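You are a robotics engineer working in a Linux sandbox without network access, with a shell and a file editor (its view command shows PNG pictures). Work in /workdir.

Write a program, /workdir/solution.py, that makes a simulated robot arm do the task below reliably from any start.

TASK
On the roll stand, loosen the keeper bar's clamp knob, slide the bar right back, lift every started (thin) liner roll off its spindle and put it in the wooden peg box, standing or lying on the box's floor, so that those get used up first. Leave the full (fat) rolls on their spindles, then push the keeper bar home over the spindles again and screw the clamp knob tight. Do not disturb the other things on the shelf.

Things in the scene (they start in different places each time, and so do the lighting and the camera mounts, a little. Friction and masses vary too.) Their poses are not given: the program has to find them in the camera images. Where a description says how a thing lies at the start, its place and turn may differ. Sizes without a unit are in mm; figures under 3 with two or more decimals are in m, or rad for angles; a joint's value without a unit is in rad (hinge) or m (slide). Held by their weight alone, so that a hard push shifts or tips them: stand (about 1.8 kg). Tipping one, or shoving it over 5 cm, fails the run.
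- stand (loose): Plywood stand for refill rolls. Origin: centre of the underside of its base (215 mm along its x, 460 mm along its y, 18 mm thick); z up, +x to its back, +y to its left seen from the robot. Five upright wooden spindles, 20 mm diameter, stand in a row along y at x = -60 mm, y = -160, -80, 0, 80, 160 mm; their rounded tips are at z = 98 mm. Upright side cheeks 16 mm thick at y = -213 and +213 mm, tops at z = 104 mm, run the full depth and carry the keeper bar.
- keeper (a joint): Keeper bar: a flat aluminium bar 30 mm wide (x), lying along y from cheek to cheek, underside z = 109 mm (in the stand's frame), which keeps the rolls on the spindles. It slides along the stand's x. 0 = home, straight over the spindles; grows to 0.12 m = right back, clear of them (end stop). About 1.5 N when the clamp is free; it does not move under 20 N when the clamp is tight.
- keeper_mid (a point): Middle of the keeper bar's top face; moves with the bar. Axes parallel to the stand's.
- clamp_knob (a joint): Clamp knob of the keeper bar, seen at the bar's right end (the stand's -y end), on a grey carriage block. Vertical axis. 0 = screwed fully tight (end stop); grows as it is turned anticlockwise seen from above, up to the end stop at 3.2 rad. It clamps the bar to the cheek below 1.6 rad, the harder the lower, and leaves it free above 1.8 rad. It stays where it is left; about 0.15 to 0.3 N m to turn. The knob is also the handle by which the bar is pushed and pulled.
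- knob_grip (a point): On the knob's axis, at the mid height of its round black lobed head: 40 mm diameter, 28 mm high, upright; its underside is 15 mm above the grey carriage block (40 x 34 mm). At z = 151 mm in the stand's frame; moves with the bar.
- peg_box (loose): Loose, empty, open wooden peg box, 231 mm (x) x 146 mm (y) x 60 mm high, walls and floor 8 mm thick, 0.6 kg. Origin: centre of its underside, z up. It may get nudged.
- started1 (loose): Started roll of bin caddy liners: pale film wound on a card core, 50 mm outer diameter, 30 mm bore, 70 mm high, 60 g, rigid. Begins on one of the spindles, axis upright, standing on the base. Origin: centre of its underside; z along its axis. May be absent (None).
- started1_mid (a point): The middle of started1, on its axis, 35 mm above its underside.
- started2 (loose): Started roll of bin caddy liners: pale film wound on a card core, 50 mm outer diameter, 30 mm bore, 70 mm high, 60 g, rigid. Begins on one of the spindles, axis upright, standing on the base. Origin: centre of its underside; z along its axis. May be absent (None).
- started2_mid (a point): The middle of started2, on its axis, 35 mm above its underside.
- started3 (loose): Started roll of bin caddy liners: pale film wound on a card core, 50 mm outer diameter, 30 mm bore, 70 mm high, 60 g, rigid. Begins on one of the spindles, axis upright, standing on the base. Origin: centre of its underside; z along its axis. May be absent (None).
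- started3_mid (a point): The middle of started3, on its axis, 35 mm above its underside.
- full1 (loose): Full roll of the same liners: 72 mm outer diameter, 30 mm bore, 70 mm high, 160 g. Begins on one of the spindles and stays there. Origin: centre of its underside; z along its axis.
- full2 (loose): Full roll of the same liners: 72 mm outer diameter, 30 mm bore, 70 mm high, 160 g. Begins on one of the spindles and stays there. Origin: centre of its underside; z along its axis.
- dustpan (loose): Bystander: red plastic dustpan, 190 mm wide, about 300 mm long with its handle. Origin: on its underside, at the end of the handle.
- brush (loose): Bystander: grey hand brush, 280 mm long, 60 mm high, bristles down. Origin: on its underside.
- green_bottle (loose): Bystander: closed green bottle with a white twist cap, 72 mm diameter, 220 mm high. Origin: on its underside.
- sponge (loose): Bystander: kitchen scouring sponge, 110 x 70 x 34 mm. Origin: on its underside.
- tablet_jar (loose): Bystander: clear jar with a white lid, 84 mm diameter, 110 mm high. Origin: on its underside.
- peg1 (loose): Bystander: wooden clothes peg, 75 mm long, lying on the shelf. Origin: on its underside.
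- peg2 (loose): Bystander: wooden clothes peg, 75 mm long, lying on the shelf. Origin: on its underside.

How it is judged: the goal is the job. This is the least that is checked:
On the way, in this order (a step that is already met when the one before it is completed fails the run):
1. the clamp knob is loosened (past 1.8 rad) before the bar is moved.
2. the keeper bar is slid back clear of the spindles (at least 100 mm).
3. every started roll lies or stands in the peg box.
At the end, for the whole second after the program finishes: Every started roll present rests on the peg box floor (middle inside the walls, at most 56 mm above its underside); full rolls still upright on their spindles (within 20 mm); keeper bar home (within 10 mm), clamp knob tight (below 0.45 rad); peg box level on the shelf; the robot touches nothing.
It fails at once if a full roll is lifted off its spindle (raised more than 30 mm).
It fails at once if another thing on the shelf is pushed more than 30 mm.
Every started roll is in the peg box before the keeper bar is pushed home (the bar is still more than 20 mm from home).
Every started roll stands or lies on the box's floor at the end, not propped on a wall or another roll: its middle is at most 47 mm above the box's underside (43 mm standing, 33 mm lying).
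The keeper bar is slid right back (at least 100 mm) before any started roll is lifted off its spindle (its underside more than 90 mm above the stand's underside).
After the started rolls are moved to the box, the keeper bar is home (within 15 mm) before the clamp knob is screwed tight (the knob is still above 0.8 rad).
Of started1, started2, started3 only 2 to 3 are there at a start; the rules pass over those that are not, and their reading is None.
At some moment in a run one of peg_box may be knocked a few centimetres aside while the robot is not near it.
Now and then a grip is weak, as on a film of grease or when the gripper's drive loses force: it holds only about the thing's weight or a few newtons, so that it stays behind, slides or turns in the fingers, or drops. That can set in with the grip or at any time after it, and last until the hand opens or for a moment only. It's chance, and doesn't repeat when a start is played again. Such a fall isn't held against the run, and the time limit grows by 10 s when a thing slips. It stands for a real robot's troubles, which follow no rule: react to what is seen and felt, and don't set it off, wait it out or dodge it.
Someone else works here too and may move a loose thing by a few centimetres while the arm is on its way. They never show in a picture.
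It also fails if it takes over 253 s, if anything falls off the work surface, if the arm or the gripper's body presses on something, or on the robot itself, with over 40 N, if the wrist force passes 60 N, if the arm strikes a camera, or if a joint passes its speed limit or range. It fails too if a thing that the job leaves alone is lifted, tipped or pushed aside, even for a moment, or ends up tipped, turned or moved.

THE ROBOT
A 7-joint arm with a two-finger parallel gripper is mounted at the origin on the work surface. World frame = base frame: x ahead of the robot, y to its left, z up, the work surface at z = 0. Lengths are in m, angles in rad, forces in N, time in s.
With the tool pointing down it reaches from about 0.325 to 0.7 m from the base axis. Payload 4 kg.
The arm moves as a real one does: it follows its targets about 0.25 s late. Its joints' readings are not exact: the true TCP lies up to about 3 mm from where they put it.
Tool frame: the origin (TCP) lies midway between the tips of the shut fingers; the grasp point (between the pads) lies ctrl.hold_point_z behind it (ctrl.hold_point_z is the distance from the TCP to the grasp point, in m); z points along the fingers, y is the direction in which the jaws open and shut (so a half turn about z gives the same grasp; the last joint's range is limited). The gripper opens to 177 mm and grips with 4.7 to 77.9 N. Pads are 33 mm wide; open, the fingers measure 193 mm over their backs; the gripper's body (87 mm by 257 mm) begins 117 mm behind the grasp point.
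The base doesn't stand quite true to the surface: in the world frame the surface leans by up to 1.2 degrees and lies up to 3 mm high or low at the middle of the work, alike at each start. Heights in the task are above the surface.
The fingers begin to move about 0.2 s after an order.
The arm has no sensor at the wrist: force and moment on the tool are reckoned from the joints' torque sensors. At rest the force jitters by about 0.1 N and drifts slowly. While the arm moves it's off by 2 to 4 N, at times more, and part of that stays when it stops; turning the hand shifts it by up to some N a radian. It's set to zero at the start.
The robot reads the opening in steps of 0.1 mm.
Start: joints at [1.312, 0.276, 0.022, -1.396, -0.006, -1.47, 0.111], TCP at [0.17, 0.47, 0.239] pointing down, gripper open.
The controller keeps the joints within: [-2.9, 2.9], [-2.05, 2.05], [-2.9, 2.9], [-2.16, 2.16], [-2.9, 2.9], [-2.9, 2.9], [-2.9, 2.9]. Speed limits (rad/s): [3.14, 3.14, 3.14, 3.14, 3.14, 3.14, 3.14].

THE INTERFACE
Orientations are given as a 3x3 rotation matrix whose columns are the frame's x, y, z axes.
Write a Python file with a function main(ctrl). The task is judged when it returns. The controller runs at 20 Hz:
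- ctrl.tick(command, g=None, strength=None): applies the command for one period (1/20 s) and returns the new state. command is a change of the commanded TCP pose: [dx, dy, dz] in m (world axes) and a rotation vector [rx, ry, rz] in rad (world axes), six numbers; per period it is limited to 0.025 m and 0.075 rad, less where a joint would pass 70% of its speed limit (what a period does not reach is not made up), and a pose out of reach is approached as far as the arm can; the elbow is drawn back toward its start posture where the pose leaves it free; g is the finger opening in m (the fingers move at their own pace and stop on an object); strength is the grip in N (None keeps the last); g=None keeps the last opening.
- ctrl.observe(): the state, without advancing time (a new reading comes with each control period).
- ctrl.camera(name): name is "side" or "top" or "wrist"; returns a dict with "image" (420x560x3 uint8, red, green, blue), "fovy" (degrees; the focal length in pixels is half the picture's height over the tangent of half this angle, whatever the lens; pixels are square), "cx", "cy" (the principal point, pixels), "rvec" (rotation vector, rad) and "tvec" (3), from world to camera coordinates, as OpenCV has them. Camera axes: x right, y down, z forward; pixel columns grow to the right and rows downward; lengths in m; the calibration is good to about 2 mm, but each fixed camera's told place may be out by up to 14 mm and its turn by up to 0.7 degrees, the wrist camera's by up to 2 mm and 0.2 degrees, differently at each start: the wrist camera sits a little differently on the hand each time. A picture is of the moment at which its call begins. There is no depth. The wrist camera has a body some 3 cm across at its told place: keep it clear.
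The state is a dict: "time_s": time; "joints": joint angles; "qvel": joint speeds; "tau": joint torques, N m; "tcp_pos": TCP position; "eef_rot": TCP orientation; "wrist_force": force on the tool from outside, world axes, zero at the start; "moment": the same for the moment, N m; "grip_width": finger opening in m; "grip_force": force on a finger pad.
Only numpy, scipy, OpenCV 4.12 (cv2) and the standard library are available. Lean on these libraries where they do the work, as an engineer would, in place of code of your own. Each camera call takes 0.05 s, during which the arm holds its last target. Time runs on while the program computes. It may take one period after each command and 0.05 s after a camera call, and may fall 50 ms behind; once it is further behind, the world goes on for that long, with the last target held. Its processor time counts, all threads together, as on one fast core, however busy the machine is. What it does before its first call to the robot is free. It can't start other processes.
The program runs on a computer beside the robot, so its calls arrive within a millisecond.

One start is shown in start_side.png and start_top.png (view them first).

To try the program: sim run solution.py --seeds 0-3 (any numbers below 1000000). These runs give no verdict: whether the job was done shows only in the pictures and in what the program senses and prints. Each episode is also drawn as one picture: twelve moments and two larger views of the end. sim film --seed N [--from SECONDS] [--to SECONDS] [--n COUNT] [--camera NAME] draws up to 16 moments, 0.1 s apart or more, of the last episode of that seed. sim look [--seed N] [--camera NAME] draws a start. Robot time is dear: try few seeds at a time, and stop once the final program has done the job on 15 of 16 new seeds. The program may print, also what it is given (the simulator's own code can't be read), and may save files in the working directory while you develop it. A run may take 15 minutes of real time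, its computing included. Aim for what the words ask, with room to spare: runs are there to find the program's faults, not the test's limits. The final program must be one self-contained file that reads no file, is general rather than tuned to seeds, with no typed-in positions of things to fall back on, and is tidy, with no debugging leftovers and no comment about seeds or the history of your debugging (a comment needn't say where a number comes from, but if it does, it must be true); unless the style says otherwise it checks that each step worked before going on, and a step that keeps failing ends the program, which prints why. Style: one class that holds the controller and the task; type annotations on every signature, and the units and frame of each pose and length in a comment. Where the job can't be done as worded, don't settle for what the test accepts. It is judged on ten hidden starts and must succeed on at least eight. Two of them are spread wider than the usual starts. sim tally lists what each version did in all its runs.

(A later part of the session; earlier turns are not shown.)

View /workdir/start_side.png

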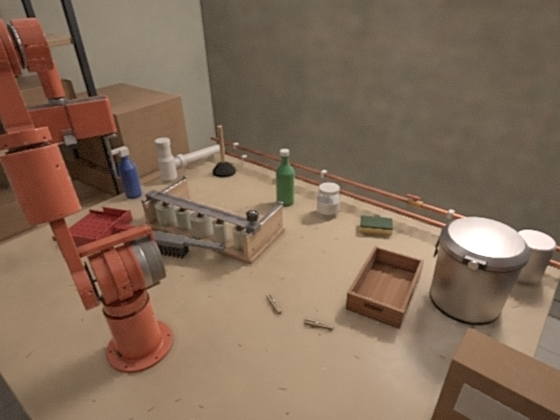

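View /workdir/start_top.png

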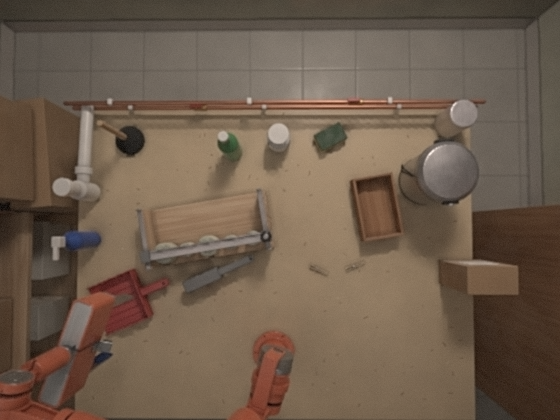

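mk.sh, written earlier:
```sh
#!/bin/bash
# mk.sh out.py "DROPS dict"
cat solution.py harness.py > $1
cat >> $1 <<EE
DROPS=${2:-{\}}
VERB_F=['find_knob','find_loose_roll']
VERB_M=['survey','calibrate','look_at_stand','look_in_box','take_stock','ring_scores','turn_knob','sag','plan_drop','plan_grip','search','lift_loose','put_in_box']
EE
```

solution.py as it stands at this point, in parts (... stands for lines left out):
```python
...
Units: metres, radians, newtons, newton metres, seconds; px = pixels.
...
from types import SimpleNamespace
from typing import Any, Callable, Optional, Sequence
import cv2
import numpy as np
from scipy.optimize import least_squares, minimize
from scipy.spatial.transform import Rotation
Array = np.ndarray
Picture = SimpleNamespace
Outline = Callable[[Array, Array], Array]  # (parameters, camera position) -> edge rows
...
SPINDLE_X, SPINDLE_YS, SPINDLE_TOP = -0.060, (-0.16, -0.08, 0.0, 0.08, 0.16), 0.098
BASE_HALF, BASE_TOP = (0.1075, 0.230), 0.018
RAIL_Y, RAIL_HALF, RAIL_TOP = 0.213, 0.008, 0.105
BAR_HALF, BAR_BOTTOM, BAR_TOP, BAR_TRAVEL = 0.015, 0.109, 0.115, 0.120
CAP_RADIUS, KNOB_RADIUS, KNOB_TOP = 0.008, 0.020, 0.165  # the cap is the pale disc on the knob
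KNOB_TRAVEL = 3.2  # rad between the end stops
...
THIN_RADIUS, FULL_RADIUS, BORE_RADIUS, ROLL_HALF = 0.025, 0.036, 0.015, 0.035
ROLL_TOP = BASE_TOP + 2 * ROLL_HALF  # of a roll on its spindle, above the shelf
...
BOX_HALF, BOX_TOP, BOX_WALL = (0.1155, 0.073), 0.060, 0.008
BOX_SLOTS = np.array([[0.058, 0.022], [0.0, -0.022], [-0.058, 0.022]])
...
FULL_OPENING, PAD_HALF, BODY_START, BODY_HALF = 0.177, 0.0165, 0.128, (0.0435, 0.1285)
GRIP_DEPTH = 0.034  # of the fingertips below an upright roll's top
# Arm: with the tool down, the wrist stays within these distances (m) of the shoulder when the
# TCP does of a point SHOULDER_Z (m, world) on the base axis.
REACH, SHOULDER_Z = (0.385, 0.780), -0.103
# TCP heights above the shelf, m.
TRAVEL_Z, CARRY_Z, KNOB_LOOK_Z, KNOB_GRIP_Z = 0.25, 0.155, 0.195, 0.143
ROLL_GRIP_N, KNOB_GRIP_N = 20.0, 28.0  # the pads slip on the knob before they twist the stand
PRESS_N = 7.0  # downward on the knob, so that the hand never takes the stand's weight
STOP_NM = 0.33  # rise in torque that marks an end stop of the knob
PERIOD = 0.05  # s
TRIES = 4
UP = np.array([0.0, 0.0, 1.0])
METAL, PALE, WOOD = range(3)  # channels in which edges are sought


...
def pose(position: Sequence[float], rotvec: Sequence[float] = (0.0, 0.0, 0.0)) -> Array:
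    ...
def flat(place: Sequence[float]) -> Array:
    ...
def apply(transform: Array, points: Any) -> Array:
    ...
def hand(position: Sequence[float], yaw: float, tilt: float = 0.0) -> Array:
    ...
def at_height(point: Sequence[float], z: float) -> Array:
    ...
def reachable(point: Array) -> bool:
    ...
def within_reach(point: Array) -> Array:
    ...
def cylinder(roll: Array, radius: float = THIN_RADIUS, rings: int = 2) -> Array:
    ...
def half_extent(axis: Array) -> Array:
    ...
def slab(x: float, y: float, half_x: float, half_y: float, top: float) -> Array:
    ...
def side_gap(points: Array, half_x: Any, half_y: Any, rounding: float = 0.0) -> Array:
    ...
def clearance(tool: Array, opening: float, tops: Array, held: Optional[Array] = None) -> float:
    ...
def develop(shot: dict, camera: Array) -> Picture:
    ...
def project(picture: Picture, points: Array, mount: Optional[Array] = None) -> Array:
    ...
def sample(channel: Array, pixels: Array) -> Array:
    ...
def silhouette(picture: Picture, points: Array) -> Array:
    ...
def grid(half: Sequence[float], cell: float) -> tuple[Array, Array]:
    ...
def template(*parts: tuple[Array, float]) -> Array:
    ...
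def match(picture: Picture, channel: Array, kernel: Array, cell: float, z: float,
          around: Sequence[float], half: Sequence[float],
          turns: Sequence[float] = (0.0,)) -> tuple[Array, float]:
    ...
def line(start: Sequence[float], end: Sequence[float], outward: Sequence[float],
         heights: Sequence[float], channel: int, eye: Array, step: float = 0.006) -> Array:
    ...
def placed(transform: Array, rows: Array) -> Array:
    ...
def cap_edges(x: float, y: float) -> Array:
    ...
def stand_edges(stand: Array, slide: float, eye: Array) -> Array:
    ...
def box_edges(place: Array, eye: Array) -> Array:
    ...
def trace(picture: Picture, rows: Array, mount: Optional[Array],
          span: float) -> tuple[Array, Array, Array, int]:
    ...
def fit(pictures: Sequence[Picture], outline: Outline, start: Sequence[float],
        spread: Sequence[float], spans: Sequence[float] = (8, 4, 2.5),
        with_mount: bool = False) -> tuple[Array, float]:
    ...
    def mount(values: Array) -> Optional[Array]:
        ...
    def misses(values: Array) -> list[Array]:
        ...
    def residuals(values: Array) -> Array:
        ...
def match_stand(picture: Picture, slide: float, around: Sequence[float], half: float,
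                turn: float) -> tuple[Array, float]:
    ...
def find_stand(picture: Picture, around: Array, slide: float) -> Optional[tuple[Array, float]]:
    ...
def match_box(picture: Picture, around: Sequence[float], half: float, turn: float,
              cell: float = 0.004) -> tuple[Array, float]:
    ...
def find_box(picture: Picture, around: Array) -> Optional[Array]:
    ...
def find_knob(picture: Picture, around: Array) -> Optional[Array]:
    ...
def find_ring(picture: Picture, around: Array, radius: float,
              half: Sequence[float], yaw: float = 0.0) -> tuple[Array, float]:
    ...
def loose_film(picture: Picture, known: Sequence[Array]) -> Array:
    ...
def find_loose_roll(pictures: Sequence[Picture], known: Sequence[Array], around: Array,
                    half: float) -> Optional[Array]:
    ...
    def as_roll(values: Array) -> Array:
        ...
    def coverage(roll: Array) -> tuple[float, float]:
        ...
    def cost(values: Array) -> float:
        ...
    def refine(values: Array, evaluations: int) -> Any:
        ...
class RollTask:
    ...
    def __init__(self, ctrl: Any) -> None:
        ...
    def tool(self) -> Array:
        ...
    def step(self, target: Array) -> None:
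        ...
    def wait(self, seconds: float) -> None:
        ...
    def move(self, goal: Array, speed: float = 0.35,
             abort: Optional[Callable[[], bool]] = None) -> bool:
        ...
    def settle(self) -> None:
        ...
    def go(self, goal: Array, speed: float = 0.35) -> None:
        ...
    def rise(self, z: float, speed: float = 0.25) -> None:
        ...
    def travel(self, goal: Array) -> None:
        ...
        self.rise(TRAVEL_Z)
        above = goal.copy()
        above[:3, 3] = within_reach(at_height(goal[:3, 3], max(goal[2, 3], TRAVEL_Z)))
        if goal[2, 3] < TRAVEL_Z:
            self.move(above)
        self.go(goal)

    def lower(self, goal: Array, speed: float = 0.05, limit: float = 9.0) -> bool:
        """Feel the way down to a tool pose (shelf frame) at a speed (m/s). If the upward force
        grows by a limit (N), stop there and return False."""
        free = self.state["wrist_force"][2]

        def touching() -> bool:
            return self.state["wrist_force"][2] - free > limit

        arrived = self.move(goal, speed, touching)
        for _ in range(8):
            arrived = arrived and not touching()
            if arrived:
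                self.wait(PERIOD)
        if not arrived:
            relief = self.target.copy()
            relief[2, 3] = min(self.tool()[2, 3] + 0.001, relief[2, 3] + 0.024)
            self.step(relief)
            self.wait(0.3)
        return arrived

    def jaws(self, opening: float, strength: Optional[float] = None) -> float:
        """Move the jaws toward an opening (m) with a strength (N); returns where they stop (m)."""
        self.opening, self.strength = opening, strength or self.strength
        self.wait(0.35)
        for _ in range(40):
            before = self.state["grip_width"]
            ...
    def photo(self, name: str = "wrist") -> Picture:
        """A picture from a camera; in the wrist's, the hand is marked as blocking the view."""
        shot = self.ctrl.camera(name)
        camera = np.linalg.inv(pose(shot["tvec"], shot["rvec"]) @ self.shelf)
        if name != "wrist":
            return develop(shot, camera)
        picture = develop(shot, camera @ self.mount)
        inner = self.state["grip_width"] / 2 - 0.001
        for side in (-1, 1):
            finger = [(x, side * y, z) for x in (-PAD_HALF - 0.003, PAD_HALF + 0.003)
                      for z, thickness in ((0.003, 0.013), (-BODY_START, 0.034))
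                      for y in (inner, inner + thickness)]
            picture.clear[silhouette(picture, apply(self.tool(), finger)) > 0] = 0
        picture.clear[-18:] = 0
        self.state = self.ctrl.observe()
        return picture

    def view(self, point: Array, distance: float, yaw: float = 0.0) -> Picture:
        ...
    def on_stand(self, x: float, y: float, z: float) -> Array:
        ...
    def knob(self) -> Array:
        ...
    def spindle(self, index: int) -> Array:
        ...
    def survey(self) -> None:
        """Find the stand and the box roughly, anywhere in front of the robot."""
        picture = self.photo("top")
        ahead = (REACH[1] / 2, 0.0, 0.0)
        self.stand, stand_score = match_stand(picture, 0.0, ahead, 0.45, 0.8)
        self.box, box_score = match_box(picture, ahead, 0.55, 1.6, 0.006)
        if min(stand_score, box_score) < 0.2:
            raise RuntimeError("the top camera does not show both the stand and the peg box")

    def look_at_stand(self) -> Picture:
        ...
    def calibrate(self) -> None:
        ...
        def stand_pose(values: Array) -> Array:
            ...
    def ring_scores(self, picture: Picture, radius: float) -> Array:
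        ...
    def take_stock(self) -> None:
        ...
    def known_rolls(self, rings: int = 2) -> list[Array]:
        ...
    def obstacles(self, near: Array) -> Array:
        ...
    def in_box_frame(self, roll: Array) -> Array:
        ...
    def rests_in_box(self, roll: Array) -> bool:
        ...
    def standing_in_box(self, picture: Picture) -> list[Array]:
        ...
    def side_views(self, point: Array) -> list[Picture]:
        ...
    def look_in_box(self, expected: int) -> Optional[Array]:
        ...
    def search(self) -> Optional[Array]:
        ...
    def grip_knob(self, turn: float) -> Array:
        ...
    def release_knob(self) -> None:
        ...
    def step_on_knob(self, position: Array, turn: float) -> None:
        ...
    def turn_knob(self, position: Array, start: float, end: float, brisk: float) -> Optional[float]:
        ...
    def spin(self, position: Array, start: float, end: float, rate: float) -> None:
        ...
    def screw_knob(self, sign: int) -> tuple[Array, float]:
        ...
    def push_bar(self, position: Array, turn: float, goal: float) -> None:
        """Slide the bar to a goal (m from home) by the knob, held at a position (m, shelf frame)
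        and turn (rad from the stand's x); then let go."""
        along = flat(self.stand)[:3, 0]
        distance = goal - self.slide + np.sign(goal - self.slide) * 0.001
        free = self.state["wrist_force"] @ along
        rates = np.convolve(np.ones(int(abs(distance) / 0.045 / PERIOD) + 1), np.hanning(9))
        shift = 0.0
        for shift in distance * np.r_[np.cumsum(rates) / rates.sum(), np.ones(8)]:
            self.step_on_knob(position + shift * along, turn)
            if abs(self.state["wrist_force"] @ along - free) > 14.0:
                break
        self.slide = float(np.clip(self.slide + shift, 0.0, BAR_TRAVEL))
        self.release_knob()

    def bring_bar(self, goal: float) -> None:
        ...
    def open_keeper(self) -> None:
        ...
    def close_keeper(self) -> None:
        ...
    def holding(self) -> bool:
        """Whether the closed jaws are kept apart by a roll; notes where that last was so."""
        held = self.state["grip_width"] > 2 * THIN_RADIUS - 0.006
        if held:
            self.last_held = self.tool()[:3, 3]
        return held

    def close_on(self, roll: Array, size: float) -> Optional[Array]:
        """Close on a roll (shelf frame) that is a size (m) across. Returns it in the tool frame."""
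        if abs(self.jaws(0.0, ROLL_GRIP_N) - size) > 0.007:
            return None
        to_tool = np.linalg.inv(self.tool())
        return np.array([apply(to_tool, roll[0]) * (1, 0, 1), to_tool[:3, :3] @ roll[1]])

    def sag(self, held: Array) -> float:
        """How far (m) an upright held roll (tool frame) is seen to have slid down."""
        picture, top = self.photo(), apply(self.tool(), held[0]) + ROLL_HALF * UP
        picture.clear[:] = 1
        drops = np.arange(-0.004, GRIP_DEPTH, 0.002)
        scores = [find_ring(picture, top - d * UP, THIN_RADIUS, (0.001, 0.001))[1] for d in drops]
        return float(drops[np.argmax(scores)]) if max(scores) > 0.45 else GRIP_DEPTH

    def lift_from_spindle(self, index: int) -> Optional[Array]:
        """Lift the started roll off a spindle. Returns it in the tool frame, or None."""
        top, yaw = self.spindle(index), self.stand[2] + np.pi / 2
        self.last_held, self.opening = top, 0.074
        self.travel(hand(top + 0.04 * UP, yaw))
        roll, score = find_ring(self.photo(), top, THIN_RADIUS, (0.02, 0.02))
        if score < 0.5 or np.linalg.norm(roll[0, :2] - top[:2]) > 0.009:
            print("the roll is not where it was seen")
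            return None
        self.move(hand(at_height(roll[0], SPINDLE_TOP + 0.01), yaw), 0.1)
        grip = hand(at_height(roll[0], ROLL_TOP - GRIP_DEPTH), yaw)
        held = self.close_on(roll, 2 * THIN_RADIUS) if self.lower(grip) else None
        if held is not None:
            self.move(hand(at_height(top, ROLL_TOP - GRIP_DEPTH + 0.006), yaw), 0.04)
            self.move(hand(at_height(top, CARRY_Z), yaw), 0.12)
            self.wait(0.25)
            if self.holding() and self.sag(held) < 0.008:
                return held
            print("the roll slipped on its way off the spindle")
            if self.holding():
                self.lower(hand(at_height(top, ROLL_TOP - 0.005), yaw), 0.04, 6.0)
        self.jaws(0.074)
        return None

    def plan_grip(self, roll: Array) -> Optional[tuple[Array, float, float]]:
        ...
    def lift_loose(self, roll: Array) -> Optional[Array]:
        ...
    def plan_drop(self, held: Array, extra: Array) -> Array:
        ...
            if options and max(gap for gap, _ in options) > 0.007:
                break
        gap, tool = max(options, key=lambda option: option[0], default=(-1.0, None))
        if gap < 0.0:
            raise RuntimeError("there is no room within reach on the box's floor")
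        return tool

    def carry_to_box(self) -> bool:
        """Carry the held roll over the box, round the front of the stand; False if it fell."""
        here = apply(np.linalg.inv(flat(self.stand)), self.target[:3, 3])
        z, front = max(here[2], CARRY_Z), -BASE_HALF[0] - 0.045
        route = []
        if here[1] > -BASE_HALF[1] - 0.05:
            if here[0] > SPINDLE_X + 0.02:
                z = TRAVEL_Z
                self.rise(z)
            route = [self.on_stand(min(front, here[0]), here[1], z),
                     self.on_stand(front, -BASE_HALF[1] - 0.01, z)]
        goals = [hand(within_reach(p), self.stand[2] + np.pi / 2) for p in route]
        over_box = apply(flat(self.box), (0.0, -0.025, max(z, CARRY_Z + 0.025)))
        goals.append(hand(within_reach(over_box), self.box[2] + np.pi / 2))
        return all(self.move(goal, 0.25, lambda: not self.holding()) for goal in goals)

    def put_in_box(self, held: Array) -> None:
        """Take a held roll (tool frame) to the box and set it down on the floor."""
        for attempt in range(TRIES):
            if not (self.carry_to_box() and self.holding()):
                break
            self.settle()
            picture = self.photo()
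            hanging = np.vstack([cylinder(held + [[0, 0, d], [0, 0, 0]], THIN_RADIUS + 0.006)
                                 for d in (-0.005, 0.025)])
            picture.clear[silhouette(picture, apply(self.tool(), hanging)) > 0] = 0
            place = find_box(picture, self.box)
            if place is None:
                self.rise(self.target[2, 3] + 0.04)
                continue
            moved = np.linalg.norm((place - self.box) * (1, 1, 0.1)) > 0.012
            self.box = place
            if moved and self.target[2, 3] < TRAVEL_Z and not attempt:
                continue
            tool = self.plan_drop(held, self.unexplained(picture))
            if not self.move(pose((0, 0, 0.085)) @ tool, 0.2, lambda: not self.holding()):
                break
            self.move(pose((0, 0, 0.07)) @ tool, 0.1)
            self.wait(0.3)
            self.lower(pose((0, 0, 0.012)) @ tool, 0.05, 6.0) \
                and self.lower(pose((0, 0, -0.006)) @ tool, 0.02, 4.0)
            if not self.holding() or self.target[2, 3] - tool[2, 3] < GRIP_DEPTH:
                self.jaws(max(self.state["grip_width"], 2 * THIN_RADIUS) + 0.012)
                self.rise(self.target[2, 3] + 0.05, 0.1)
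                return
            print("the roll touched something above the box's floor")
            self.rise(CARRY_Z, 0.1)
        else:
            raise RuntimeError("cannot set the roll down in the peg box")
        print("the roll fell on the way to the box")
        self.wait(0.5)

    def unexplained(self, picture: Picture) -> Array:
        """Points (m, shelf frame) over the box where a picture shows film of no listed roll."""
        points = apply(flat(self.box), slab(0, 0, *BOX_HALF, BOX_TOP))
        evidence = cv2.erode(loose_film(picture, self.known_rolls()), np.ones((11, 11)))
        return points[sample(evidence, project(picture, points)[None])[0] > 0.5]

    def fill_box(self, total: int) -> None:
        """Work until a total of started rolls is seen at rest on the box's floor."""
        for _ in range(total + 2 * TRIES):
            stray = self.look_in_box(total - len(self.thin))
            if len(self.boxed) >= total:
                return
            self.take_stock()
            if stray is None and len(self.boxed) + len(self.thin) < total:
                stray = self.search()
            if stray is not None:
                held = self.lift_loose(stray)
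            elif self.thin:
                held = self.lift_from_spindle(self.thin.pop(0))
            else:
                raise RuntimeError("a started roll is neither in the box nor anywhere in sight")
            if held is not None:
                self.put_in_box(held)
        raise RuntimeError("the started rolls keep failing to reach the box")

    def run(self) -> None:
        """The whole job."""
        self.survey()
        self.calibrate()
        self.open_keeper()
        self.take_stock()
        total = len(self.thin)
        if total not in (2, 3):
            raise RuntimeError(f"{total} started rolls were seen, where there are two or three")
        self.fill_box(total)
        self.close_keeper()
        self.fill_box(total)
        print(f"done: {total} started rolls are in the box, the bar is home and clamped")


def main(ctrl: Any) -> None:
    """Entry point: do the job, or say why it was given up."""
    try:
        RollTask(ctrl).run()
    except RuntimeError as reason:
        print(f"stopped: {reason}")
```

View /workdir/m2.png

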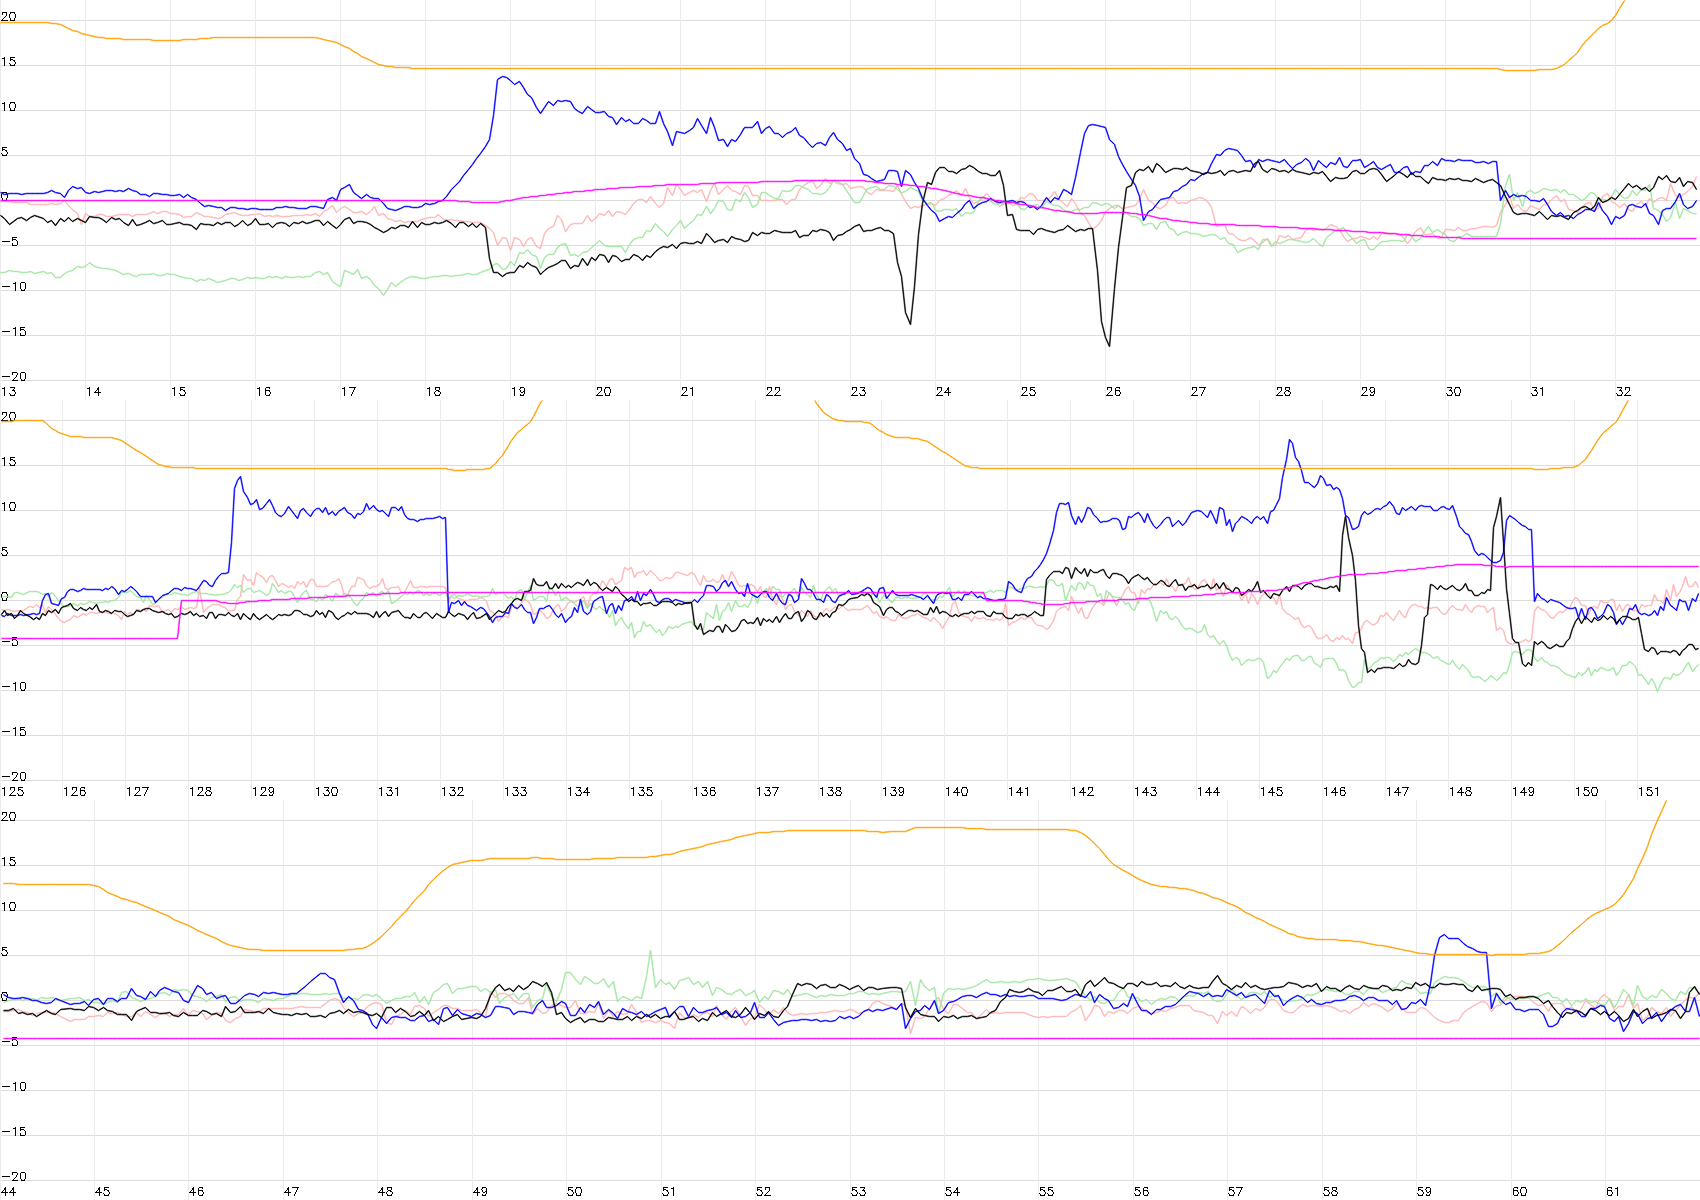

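```bash
cd /workdir; python3 - <<'E'
import re
s=open('solution.py').read()
def rep(a,b):
    global s
    assert s.count(a)==1,a
    s=s.replace(a,b)
rep("PRESS_N = 7.0","PRESS_N = 9.0")
rep("STOP_NM = 0.33","STOP_NM = 0.38")
rep("np.sign(goal - self.slide) * 0.001","np.sign(goal - self.slide) * 0.0025")
rep("picture.clear[-18:] = 0","picture.clear[-32:] = 0")
a=s.index("    def lower("); b=s.index("    def jaws(")
s=s[:a]+'''    def lower(self, goal: Array, speed: float = 0.05, limit: float = 9.0) -> bool:
        """Feel the way down to a tool pose (shelf frame) at a speed (m/s). Stops and returns False
        if the upward force grows by a limit (N), or if a held roll is lost."""
        free, loaded = self.state["wrist_force"][2], self.opening == 0.0

        def hindered() -> bool:
            return self.state["wrist_force"][2] - free > limit or (loaded and not self.holding())

        arrived = self.move(goal, speed, hindered)
        for _ in range(6):
            if arrived:
                self.wait(PERIOD)
                arrived = not hindered()
        if not arrived:
            relief = self.target.copy()
            relief[2, 3] = min(self.tool()[2, 3] + 0.001, relief[2, 3] + 0.024)
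            self.step(relief)
            self.wait(0.2)
        return arrived

'''+s[b:]
a=s.index("    def put_in_box("); b=s.index("def main(")
s=s[:a]+'''    def unexplained(self, picture: Picture) -> Array:
        """Points (m, shelf frame) over the box where a picture shows film of no listed roll."""
        points = apply(flat(self.box), slab(0, 0, *BOX_HALF, BOX_TOP))
        evidence = cv2.erode(loose_film(picture, self.known_rolls()), np.ones((15, 15)))
        return points[sample(evidence, project(picture, points)[None])[0] > 0.5]

    def aim_drop(self, held: Array) -> Optional[Array]:
        """From over the box, look where it is now and choose the tool pose (shelf frame) for
        setting down a held roll (tool frame). None if the box cannot be made out."""
        self.settle()
        picture = self.photo()
        if abs(held[1, 2]) > 0.97:
            held = held + [[0, 0, min(self.sag(picture, held), 0.025)], [0, 0, 0]]
        hanging = np.vstack([cylinder(held + [[0, 0, d], [0, 0, 0]], THIN_RADIUS + 0.006)
                             for d in (-0.01, 0.02)])
        picture.clear[silhouette(picture, apply(self.tool(), hanging)) > 0] = 0
        place = find_box(picture, self.box)
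        if place is None:
            return None
        self.box = place
        seen = self.standing_in_box(picture)
        for known in self.boxed:  # a knock to the box may have shifted them
            shifts = [np.linalg.norm(roll[0] - known[0]) for roll in seen]
            if shifts and min(shifts) < 2 * THIN_RADIUS - 0.01:
                known[:] = seen[int(np.argmin(shifts))]
        return self.plan_drop(held, self.unexplained(picture))

    def put_in_box(self, held: Array) -> None:
        """Take a held roll (tool frame) to the box and set it down on the floor."""
        for attempt in range(TRIES):
            tool = self.aim_drop(held) if self.carry_to_box(0.03 * attempt) else None
            if tool is not None and self.move(pose(0.08 * UP) @ tool, 0.2, self.lost):
                self.wait(0.3)
                if self.lower(pose(0.008 * UP) @ tool, 0.06, 6.0):
                    self.lower(pose(-0.025 * UP) @ tool, 0.02, 4.0)
                if self.holding() and self.target[2, 3] - tool[2, 3] < GRIP_DEPTH:
                    self.jaws(self.state["grip_width"] + 0.012)
                    self.rise(self.target[2, 3] + 0.04, 0.1)
                    return
            if self.lost():
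                print("the roll fell on its way into the box")
                self.rise(TRAVEL_Z)
                return
            self.rise(CARRY_Z, 0.1)
        raise RuntimeError("cannot set the roll down in the peg box")

    def fill_box(self, total: int, stray: Optional[Array] = None) -> None:
        """Work until a total of started rolls is seen at rest on the box's floor. stray is a roll
        (shelf frame) already known to be out of place."""
        for _ in range(total + 2 * TRIES):
            if len(self.boxed) >= total:
                return
            if stray is None:
                self.take_stock()
                if len(self.boxed) + len(self.thin) < total:
                    stray = self.search()
            if stray is not None:
                held = None if self.rests_in_box(stray) else self.lift_loose(stray)
            elif self.thin:
                held = self.lift_from_spindle(self.thin.pop(0))
            else:
                raise RuntimeError("a started roll is neither in the box nor anywhere in sight")
            if held is not None:
                self.put_in_box(held)
            if held is not None or stray is not None:
                stray = self.look_in_box(total - len(self.thin))
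        if len(self.boxed) < total:
            raise RuntimeError("the started rolls keep failing to reach the box")

    def run(self) -> None:
        """The whole job."""
        self.survey()
        self.calibrate()
        self.open_keeper()
        self.take_stock()
        total = len(self.thin)
        if total not in (2, 3):
            raise RuntimeError(f"{total} started rolls were seen, where there are two or three")
        self.fill_box(total)
        self.close_keeper()
        self.fill_box(total, self.look_in_box(total))
        print(f"done: {total} started rolls are in the box, the bar is home and clamped")


'''+s[b:]
rep('''    def sag(self, held: Array) -> float:
        """How far (m) an upright held roll (tool frame) is seen to have slid down."""
        picture, top = self.photo(), apply(self.tool(), held[0]) + ROLL_HALF * UP
        picture.clear[:] = 1
''','''    def sag(self, picture: Picture, held: Array) -> float:
        """How far (m) a picture shows an upright held roll (tool frame) to have slid down."""
        picture = Picture(**{**vars(picture), "clear": 1.0})
        top = apply(self.tool(), held[0]) + ROLL_HALF * UP
''')
rep("self.sag(held) < 0.008","self.sag(self.photo(), held) < 0.008")
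rep('''    def close_on(''','''    def lost(self) -> bool:
        """Whether the roll has left the hand."""
        return not self.holding()

    def close_on(''')
rep("(loaded and not self.holding())","(loaded and self.lost())")
rep('''    def carry_to_box(self) -> bool:
        """Carry the held roll over the box, round the front of the stand; False if it fell."""''','''    def carry_to_box(self, higher: float) -> bool:
        """Carry the held roll round the front of the stand to its viewing height over the box, or
        higher (m). False if it fell."""''')
rep("max(z, CARRY_Z + 0.025)))","max(z, CARRY_Z + 0.025 + higher)))")
rep("self.move(goal, 0.25, lambda: not self.holding())","self.move(goal, 0.25, self.lost)")
rep('''        self.stand, stand_score''','''        self.stand, stand_score''')
open('solution.py','w').write(s)
E
./mk.sh dev.py "{0:3.4}"; sed -i "s/'ring_scores',//" mk.sh; sim run dev.py --seeds 1-2 & ./mk.sh dev2.py "{1:4.6}"; sim run dev2.py --seeds 3-4 > o2.txt; wait; cat o2.txt
```

```text
seed 1: ran (222.87 s, 2.97 s of it while the program computed)
  peaks (forces smoothed over 0.04 s; joint_speed as a share of its limit): {'wrist_N': 19.11, 'joint_speed': 0.62}; upsets: ['peg_box knocked at 35.9 s']
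  printed:
       0.0 survey -> None ([0.5338 0.2136 0.16  ], [ 0.5333 -0.2112  0.08  ])
       3.4 look_at_stand -> pic ([0.5433 0.1929 0.1757], 0.0014)
      12.8 calibrate -> None ([0.5443 0.1915 0.178 ], [ 0.0083 -0.0176  0.9998 -0.0033], [0.0001 0.0006 0.0009])
      14.6 find_knob -> [ 0.5238 -0.0284  0.165 ] 
      24.0 turn_knob -> 1.6170 
      26.4 turn_knob -> 1.6472 
      35.2 look_at_stand -> pic ([0.5445 0.1916 0.1775], 0.1218)
      36.2 look_at_stand -> pic ([0.5442 0.1916 0.1774], 0.1220)
      36.2 ring_scores -> [0.2482 0.1969 0.1569 0.8192 0.8689] 
      36.2 ring_scores -> [0.767  0.7512 0.79   0.4682 0.4789] 
      36.2 take_stock -> None ((3, 4), (0, 1, 2))
      36.7 look_at_stand -> pic ([0.5443 0.1916 0.1772], 0.1218)
      36.7 ring_scores -> [0.246  0.19   0.1511 0.8201 0.8676] 
      36.7 ring_scores -> [0.7705 0.7619 0.7951 0.4697 0.4777] 
      36.7 take_stock -> None ((3, 4), (0, 1, 2))
      43.8 sag -> 0.0020 
    ** test drop at 45.45 [ 0.4405 -0.0716  0.1582]
      47.5 sag -> 0.0340 
      47.5 plan_drop -> [ 0.5704 -0.2451  0.0693] 
    the roll fell on its way into the box
      48.2 put_in_box -> None 
      51.2 look_in_box -> None ([ 0.5138 -0.2711  0.0669], ())
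      54.4 look_at_stand -> pic ([0.5446 0.1917 0.177 ], 0.1212)
      54.4 ring_scores -> [0.0497 0.1758 0.1499 0.8196 0.8706] 
      54.4 ring_scores -> [0.0308 0.7763 0.7964 0.4734 0.474 ] 
      54.4 take_stock -> None ((3, 4), (1, 2))
      63.7 find_loose_roll -> [ 0.4061 -0.1612  0.025  -0.9635 -0.2677 -0.0004] 
      63.7 search -> [ 0.4061 -0.1612  0.025  -0.9635 -0.2677 -0.0004] 
      63.7 plan_grip -> ([ 0.4061 -0.1612  0.013 ], 0.0700, 0.0920) 
      74.0 lift_loose -> None 
      77.0 look_in_box -> None ([ 0.5137 -0.2712  0.0657], ())
      80.2 look_at_stand -> pic ([0.5446 0.1914 0.1778], 0.1217)
      80.2 ring_scores -> [0.0474 0.1775 0.156  0.8172 0.8683] 
      80.2 ring_scores -> [0.0334 0.7684 0.7993 0.4734 0.4757] 
      80.2 take_stock -> None ((3, 4), (1, 2))
      88.3 find_loose_roll -> [ 0.4055 -0.1611  0.0269 -0.979  -0.1969 -0.0534] 
      88.3 search -> [ 0.4055 -0.1611  0.0269 -0.979  -0.1969 -0.0534] 
      88.3 plan_grip -> ([ 0.4055 -0.1611  0.0149], 0.0700, 0.0920) 
      96.8 lift_loose -> [ 0.0002 -0.     -0.0119 -0.0002  0.9986  0.0537] 
     100.8 plan_drop -> [ 0.5157 -0.294   0.0229] 
     105.6 put_in_box -> None 
     115.1 find_loose_roll -> [ 0.5162 -0.2899  0.0301  0.987   0.0665  0.1465] 
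     115.1 look_in_box -> None ([ 0.5139 -0.2713  0.069 ], ([ 0.001  -0.0187  0.0301  0.9892 -0.0017  0.1465]))
     118.7 look_at_stand -> pic ([0.5445 0.1914 0.1769], 0.1218)
     118.7 ring_scores -> [0.0447 0.1818 0.1566 0.818  0.8718] 
     118.7 ring_scores -> [0.0312 0.769  0.7962 0.474  0.4786] 
     118.7 take_stock -> None ((3, 4), (1, 2))
     126.5 sag -> 0.0020 
     130.8 sag -> 0.0020 
     130.8 plan_drop -> [ 0.457  -0.2426  0.0461] 
     136.0 put_in_box -> None 
     145.2 find_loose_roll -> [ 0.5163 -0.2902  0.0298 -0.9885 -0.0466 -0.1437] 
     145.2 look_in_box -> None ([ 0.5137 -0.2713  0.0703], ([-0.055  0.033  0.043  0.     0.     1.   ], [ 0.0012 -0.019   0.0298 -0.9894  0.0229 -0.1437]))
     148.8 look_at_stand -> pic ([0.5447 0.1916 0.1771], 0.1214)
     148.8 ring_scores -> [0.0434 0.0682 0.1248 0.8222 0.8705] 
     148.8 ring_scores -> [0.0303 0.0699 0.8116 0.47   0.4717] 
     148.8 take_stock -> None ((3, 4), (2))
     156.7 sag -> 0.0020 
     161.3 sag -> 0.0020 
     161.3 plan_drop -> [ 0.5667 -0.2351  0.046 ] 
     166.5 put_in_box -> None 
     175.7 find_loose_roll -> [ 0.5164 -0.2901  0.0315  0.9796  0.0584  0.1921] 
     175.7 look_in_box -> None ([ 0.5139 -0.2713  0.0693], ([-0.055  0.033  0.043  0.     0.     1.   ], [0.053 0.034 0.043 0.    0.    1.   ], [ 0.0012 -0.0189  0.0315  0.9813 -0.0096  0.1921]))
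     179.3 look_at_stand -> pic ([0.5448 0.1915 0.1768], 0.1215)
     182.6 find_knob -> [ 0.6413 -0.0071  0.165 ] 
     194.3 look_at_stand -> pic ([0.5442 0.1916 0.1777], 0.0009)
     197.0 find_knob -> [ 0.5236 -0.0289  0.165 ] 
     205.1 turn_knob -> -1.4772 
     207.5 turn_knob -> -1.5168 
     212.2 look_at_stand -> pic ([0.5444 0.1914 0.176 ], 0.0007)
     221.1 find_loose_roll -> [ 0.5166 -0.2896  0.0309 -0.9851 -0.046  -0.1656] 
     221.1 look_in_box -> None ([ 0.5139 -0.2713  0.07  ], ([-0.055  0.033  0.043  0.     0.     1.   ], [0.053 0.034 0.043 0.    0.    1.   ], [ 0.0014 -0.0185  0.0309 -0.9859  0.023  -0.1656]))
    done: 3 started rolls are in the box, the bar is home and clamped
    saved 225182197
seed 2: ran (197.98 s, 2.83 s of it while the program computed)
  peaks (forces smoothed over 0.04 s; joint_speed as a share of its limit): {'wrist_N': 17.79, 'joint_speed': 0.62}; upsets: ['peg_box knocked at 42.6 s', 'peg_box was moved 19 mm at 45.9 s']
  printed:
       0.0 survey -> None ([ 0.6021  0.1435 -0.08  ], [ 0.463  -0.2349  0.08  ])
       3.6 look_at_stand -> pic ([ 0.5913  0.1332 -0.1016], 0.0004)
      13.0 calibrate -> None ([ 0.5931  0.1346 -0.0997], [ 0.0026 -0.014   0.9999 -0.001 ], [-0.0008  0.0004  0.0011])
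      14.8 find_knob -> [ 0.5123 -0.0713  0.165 ] 
      24.3 turn_knob -> 1.6299 
      26.7 turn_knob -> 1.6594 
      34.7 look_at_stand -> pic ([ 0.5934  0.1345 -0.1024], 0.1213)
      35.3 look_at_stand -> pic ([ 0.5935  0.1345 -0.1022], 0.1210)
      35.3 ring_scores -> [0.9018 0.0768 0.9676 0.1492 0.1768] 
      35.3 ring_scores -> [0.5583 0.9003 0.554  0.8509 0.8235] 
      35.3 take_stock -> None ((0, 2), (1, 3, 4))
      35.9 look_at_stand -> pic ([ 0.5935  0.1344 -0.1021], 0.1214)
      35.9 ring_scores -> [0.9034 0.0846 0.9676 0.1586 0.1729] 
      35.9 ring_scores -> [0.5576 0.9041 0.5554 0.8449 0.83  ] 
      35.9 take_stock -> None ((0, 2), (1, 3, 4))
      43.5 sag -> 0.0020 
    ** test drop at 45.1667 [ 0.4168 -0.0719  0.1571]
    the roll fell on its way into the box
      46.5 put_in_box -> None 
      49.6 look_in_box -> None ([ 0.4747 -0.2812  0.1033], ())
      52.5 look_at_stand -> pic ([ 0.5937  0.1339 -0.1006], 0.1210)
      52.5 ring_scores -> [0.9018 0.0571 0.9704 0.1527 0.1825] 
      52.5 ring_scores -> [0.5567 0.0077 0.5569 0.847  0.8224] 
      52.5 take_stock -> None ((0, 2), (3, 4))
      61.1 find_loose_roll -> [ 0.4258 -0.0181  0.0251  0.0006  1.     -0.0029] 
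      61.1 search -> [ 0.4258 -0.0181  0.0251  0.0006  1.     -0.0029] 
      61.1 plan_grip -> ([ 0.4258 -0.0181  0.0131], 0.0700, 0.0920) 
      69.1 lift_loose -> [-0.      0.     -0.0114 -0.     -1.      0.0018] 
      73.7 plan_drop -> [ 0.5099 -0.2993  0.0217] 
      78.6 put_in_box -> None 
      87.9 find_loose_roll -> [ 0.5118 -0.3002  0.0299  0.9876  0.0517  0.148 ] 
      87.9 look_in_box -> None ([ 0.5079 -0.2776  0.1027], ([ 0.0016 -0.0229  0.0299  0.9877 -0.0498  0.148 ]))
      91.4 look_at_stand -> pic ([ 0.5936  0.1339 -0.1001], 0.1207)
      91.4 ring_scores -> [0.9052 0.0579 0.972  0.1474 0.1754] 
      91.4 ring_scores -> [0.5575 0.0065 0.5525 0.8496 0.8248] 
      91.4 take_stock -> None ((0, 2), (3, 4))
      99.3 sag -> 0.0020 
     104.2 sag -> 0.0020 
     104.2 plan_drop -> [ 0.4497 -0.2502  0.0464] 
     109.3 put_in_box -> None 
     118.6 find_loose_roll -> [ 0.5111 -0.2997  0.0297 -0.9843 -0.1087 -0.1387] 
     118.6 look_in_box -> None ([ 0.5078 -0.2776  0.1021], ([-0.055  0.034  0.043  0.     0.     1.   ], [ 0.0011 -0.0223  0.0297 -0.9903 -0.0079 -0.1387]))
     122.1 look_at_stand -> pic ([ 0.594   0.1338 -0.1022], 0.1206)
     122.1 ring_scores -> [0.9037 0.0594 0.9683 0.0229 0.1173] 
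     122.1 ring_scores -> [0.5584 0.004  0.5543 0.0331 0.8579] 
     122.1 take_stock -> None ((0, 2), (4))
     131.4 sag -> 0.0020 
     136.6 sag -> 0.0020 
     136.6 plan_drop -> [ 0.5592 -0.239   0.046 ] 
     141.7 put_in_box -> None 
     151.0 find_loose_roll -> [ 0.5109 -0.2991  0.031   0.9833  0.1126  0.1426] 
     151.0 look_in_box -> None ([ 0.5079 -0.2775  0.1039], ([-0.055  0.034  0.043  0.     0.     1.   ], [0.055 0.033 0.043 0.    0.    1.   ], [ 0.0008 -0.0218  0.031   0.9897  0.01    0.1426]))
     154.5 look_at_stand -> pic ([ 0.5937  0.1342 -0.101 ], 0.1208)
     157.9 find_knob -> [ 0.6319 -0.0826  0.165 ] 
     169.6 look_at_stand -> pic ([ 0.5933  0.1347 -0.1017], 0.0002)
     172.2 find_knob -> [ 0.5124 -0.0714  0.165 ] 
     180.3 turn_knob -> -1.4746 
     182.7 turn_knob -> -1.4995 
     187.4 look_at_stand -> pic ([ 0.5932  0.1342 -0.1035], 0.0005)
     196.3 find_loose_roll -> [ 0.5118 -0.3008  0.03   -0.9872 -0.0536 -0.1506] 
     196.3 look_in_box -> None ([ 0.5078 -0.2774  0.1034], ([-0.055  0.034  0.043  0.     0.     1.   ], [0.055 0.033 0.043 0.    0.    1.   ], [ 0.0016 -0.0237  0.03   -0.9874  0.0486 -0.1506]))
    done: 3 started rolls are in the box, the bar is home and clamped
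    saved 225148052
seed 1 drawn, picture: /workdir/pics/film_9_1.png
seed 2 drawn, picture: /workdir/pics/film_9_2.png
2 run
seed 3: ran (165.39 s, 2.09 s of it while the program computed)
  peaks (forces smoothed over 0.04 s; joint_speed as a share of its limit): {'wrist_N': 25.87, 'joint_speed': 0.59}; upsets: ['peg_box knocked at 35.1 s']
  printed:
       0.0 survey -> None ([0.6213 0.2214 0.04  ], [ 0.433  -0.2987 -0.16  ])
       3.6 look_at_stand -> pic ([0.6214 0.2285 0.0539], 0.0003)
      11.5 calibrate -> None ([0.6205 0.2282 0.059 ], [ 0.004  -0.0137  0.9999 -0.0007], [-0.001   0.0013  0.0012])
      13.3 find_knob -> [0.5741 0.0122 0.165 ] 
      22.6 turn_knob -> 1.5709 
      24.9 turn_knob -> 1.6023 
      33.8 look_at_stand -> pic ([0.6214 0.2281 0.0555], 0.1218)
      34.2 look_at_stand -> pic ([0.6214 0.228  0.0553], 0.1220)
      34.2 take_stock -> None ((3, 4), (1, 2))
      34.7 look_at_stand -> pic ([0.6215 0.2281 0.0564], 0.1213)
      34.7 take_stock -> None ((3, 4), (1, 2))
      42.6 sag -> 0.0020 
      47.1 sag -> 0.0000 
      47.1 plan_drop -> [ 0.3814 -0.3159  0.0449] 
      52.0 put_in_box -> None 
      55.9 look_in_box -> None ([ 0.3843 -0.2951 -0.1781], ([ 0.    -0.021  0.043  0.     0.     1.   ]))
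      59.3 look_at_stand -> pic ([0.6214 0.2279 0.0554], 0.1219)
      59.3 take_stock -> None ((3, 4), (2))
      68.5 sag -> 0.0020 
    ** test drop at 71.4167 [ 0.4437 -0.1375  0.1673]
      73.5 sag -> 0.0340 
      73.5 plan_drop -> [ 0.4462 -0.2843  0.0689] 
    the roll fell on its way into the box
      74.1 put_in_box -> None 
      77.0 look_in_box -> None ([ 0.3844 -0.2952 -0.1789], ([ 0.    -0.021  0.043  0.     0.     1.   ]))
      80.4 look_at_stand -> pic ([0.6213 0.2278 0.0547], 0.1218)
      80.4 take_stock -> None ((3, 4), ())
      89.7 find_loose_roll -> [ 0.4175 -0.128   0.0264 -0.0747  0.9966 -0.0333] 
      89.7 search -> [ 0.4175 -0.128   0.0264 -0.0747  0.9966 -0.0333] 
      89.7 plan_grip -> ([ 0.4175 -0.128   0.0144], 0.0500, 0.0720) 
      98.2 lift_loose -> [ 0.0001 -0.     -0.0121 -0.9994 -0.001   0.0332] 
     102.1 plan_drop -> [ 0.3224 -0.2724  0.0221] 
     107.9 put_in_box -> None 
     116.5 find_loose_roll -> [ 0.3204 -0.271   0.032  -0.9813  0.1905  0.0265] 
     116.5 look_in_box -> None ([ 0.3844 -0.2951 -0.181 ], ([ 0.    -0.021  0.043  0.     0.     1.   ], [-0.0673  0.0122  0.032  -0.9996  0.0108  0.0265]))
     120.4 look_at_stand -> pic ([0.6215 0.2279 0.0564], 0.1221)
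     125.2 find_knob -> [0.6941 0.02   0.165 ] 
     136.4 look_at_stand -> pic ([0.6214 0.2283 0.0568], 0.0001)
     139.3 find_knob -> [0.5744 0.0122 0.165 ] 
     147.4 turn_knob -> -1.4754 
     149.8 turn_knob -> -1.5020 
     154.5 look_at_stand -> pic ([0.6216 0.2284 0.056 ], 0.0001)
     163.7 find_loose_roll -> [ 0.3203 -0.2707  0.032  -0.9747  0.2208  0.0346] 
     163.7 look_in_box -> None ([ 0.3846 -0.2951 -0.1803], ([ 0.    -0.021  0.043  0.     0.     1.   ], [-0.0676  0.0125  0.032  -0.9985  0.0424  0.0346]))
    done: 2 started rolls are in the box, the bar is home and clamped
    saved 225098114
seed 4: ran (181.75 s, 2.15 s of it while the program computed)
  peaks (forces smoothed over 0.04 s; joint_speed as a share of its limit): {'wrist_N': 17.89, 'joint_speed': 0.61}
  printed:
       0.0 survey -> None ([ 0.6295  0.1484 -0.12  ], [ 0.4003 -0.2693  0.24  ])
       3.6 look_at_stand -> pic ([ 0.6368  0.1453 -0.1043], 0.0005)
      11.8 calibrate -> None ([ 0.6363  0.1443 -0.1021], [ 0.0055 -0.0174  0.9998 -0.0038], [-0.0009  0.0015  0.001 ])
      13.5 find_knob -> [ 0.5554 -0.0615  0.165 ] 
      22.8 turn_knob -> 1.5862 
      25.1 turn_knob -> 1.6163 
      33.5 look_at_stand -> pic ([ 0.6364  0.1442 -0.1075], 0.1209)
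      34.0 look_at_stand -> pic ([ 0.6361  0.1441 -0.1062], 0.1211)
      34.0 take_stock -> None ((2, 3), (1, 4))
      34.5 look_at_stand -> pic ([ 0.6363  0.1442 -0.107 ], 0.1210)
      34.5 take_stock -> None ((2, 3), (1, 4))
      42.3 sag -> 0.0020 
      46.5 sag -> 0.0020 
      46.5 plan_drop -> [ 0.415  -0.3013  0.0464] 
      51.3 put_in_box -> None 
      55.5 look_in_box -> None ([ 0.4093 -0.28    0.2584], ([-0.001 -0.022  0.043  0.     0.     1.   ]))
      58.7 look_at_stand -> pic ([ 0.6366  0.1442 -0.1062], 0.1210)
      58.7 take_stock -> None ((2, 3), (4))
      66.6 sag -> -0.0020 
    ** test drop at 69.4917 [ 0.4579 -0.0774  0.1561]
    the roll fell on its way into the box
      70.8 put_in_box -> None 
      74.0 look_in_box -> None ([ 0.4093 -0.28    0.2582], ([-0.001 -0.022  0.043  0.     0.     1.   ]))
      77.2 look_at_stand -> pic ([ 0.6365  0.1442 -0.1072], 0.1209)
      77.2 take_stock -> None ((2, 3), ())
      86.4 find_loose_roll -> [ 0.3669 -0.1428  0.0348  0.9978 -0.0663  0.0028] 
      86.4 search -> [ 0.3669 -0.1428  0.0348  0.9978 -0.0663  0.0028] 
      86.4 plan_grip -> ([ 0.3669 -0.1428  0.0228], 0.0500, 0.0720) 
      95.8 lift_loose -> None 
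      98.3 look_in_box -> None ([ 0.4093 -0.28    0.2586], ([-0.001 -0.022  0.043  0.     0.     1.   ]))
     101.5 look_at_stand -> pic ([ 0.6365  0.1442 -0.1071], 0.1210)
     101.5 take_stock -> None ((2, 3), ())
     110.3 find_loose_roll -> [ 0.3649 -0.1452  0.0334 -0.997   0.0754 -0.0175] 
     110.3 search -> [ 0.3649 -0.1452  0.0334 -0.997   0.0754 -0.0175] 
     110.3 plan_grip -> ([ 0.3649 -0.1452  0.0214], 0.0500, 0.0720) 
     118.1 lift_loose -> [ 0.0001  0.     -0.0117 -0.9998  0.0003  0.0173] 
     121.2 plan_drop -> [ 0.4759 -0.2738  0.0219] 
     126.5 put_in_box -> None 
     135.2 find_loose_roll -> [ 0.4797 -0.2751  0.0374 -0.9795 -0.1957  0.0481] 
     135.2 look_in_box -> None ([ 0.4094 -0.28    0.2579], ([-0.001 -0.022  0.043  0.     0.     1.   ], [ 0.0692 -0.0132  0.0374 -0.997   0.0606  0.0481]))
     139.0 look_at_stand -> pic ([ 0.6367  0.1441 -0.1061], 0.1210)
     142.4 find_knob -> [ 0.6746 -0.0732  0.165 ] 
     153.3 look_at_stand -> pic ([ 0.6363  0.1442 -0.1032], 0.0003)
     156.0 find_knob -> [ 0.5556 -0.0618  0.165 ] 
     164.1 turn_knob -> -1.4912 
     166.5 turn_knob -> -1.5177 
     171.2 look_at_stand -> pic ([ 0.6367  0.1442 -0.105 ], 0.0002)
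     180.2 find_loose_roll -> [ 0.4809 -0.2748  0.0399 -0.962  -0.2087  0.1763] 
     180.2 look_in_box -> None ([ 0.4094 -0.28    0.2569], ([-0.001 -0.022  0.043  0.     0.     1.   ], [ 0.0705 -0.0131  0.0399 -0.9834  0.0425  0.1763]))
    done: 2 started rolls are in the box, the bar is home and clamped
    saved 225119449
seed 3 drawn, picture: /workdir/pics/film_11_3.png
seed 4 drawn, picture: /workdir/pics/film_11_4.png
2 run
```

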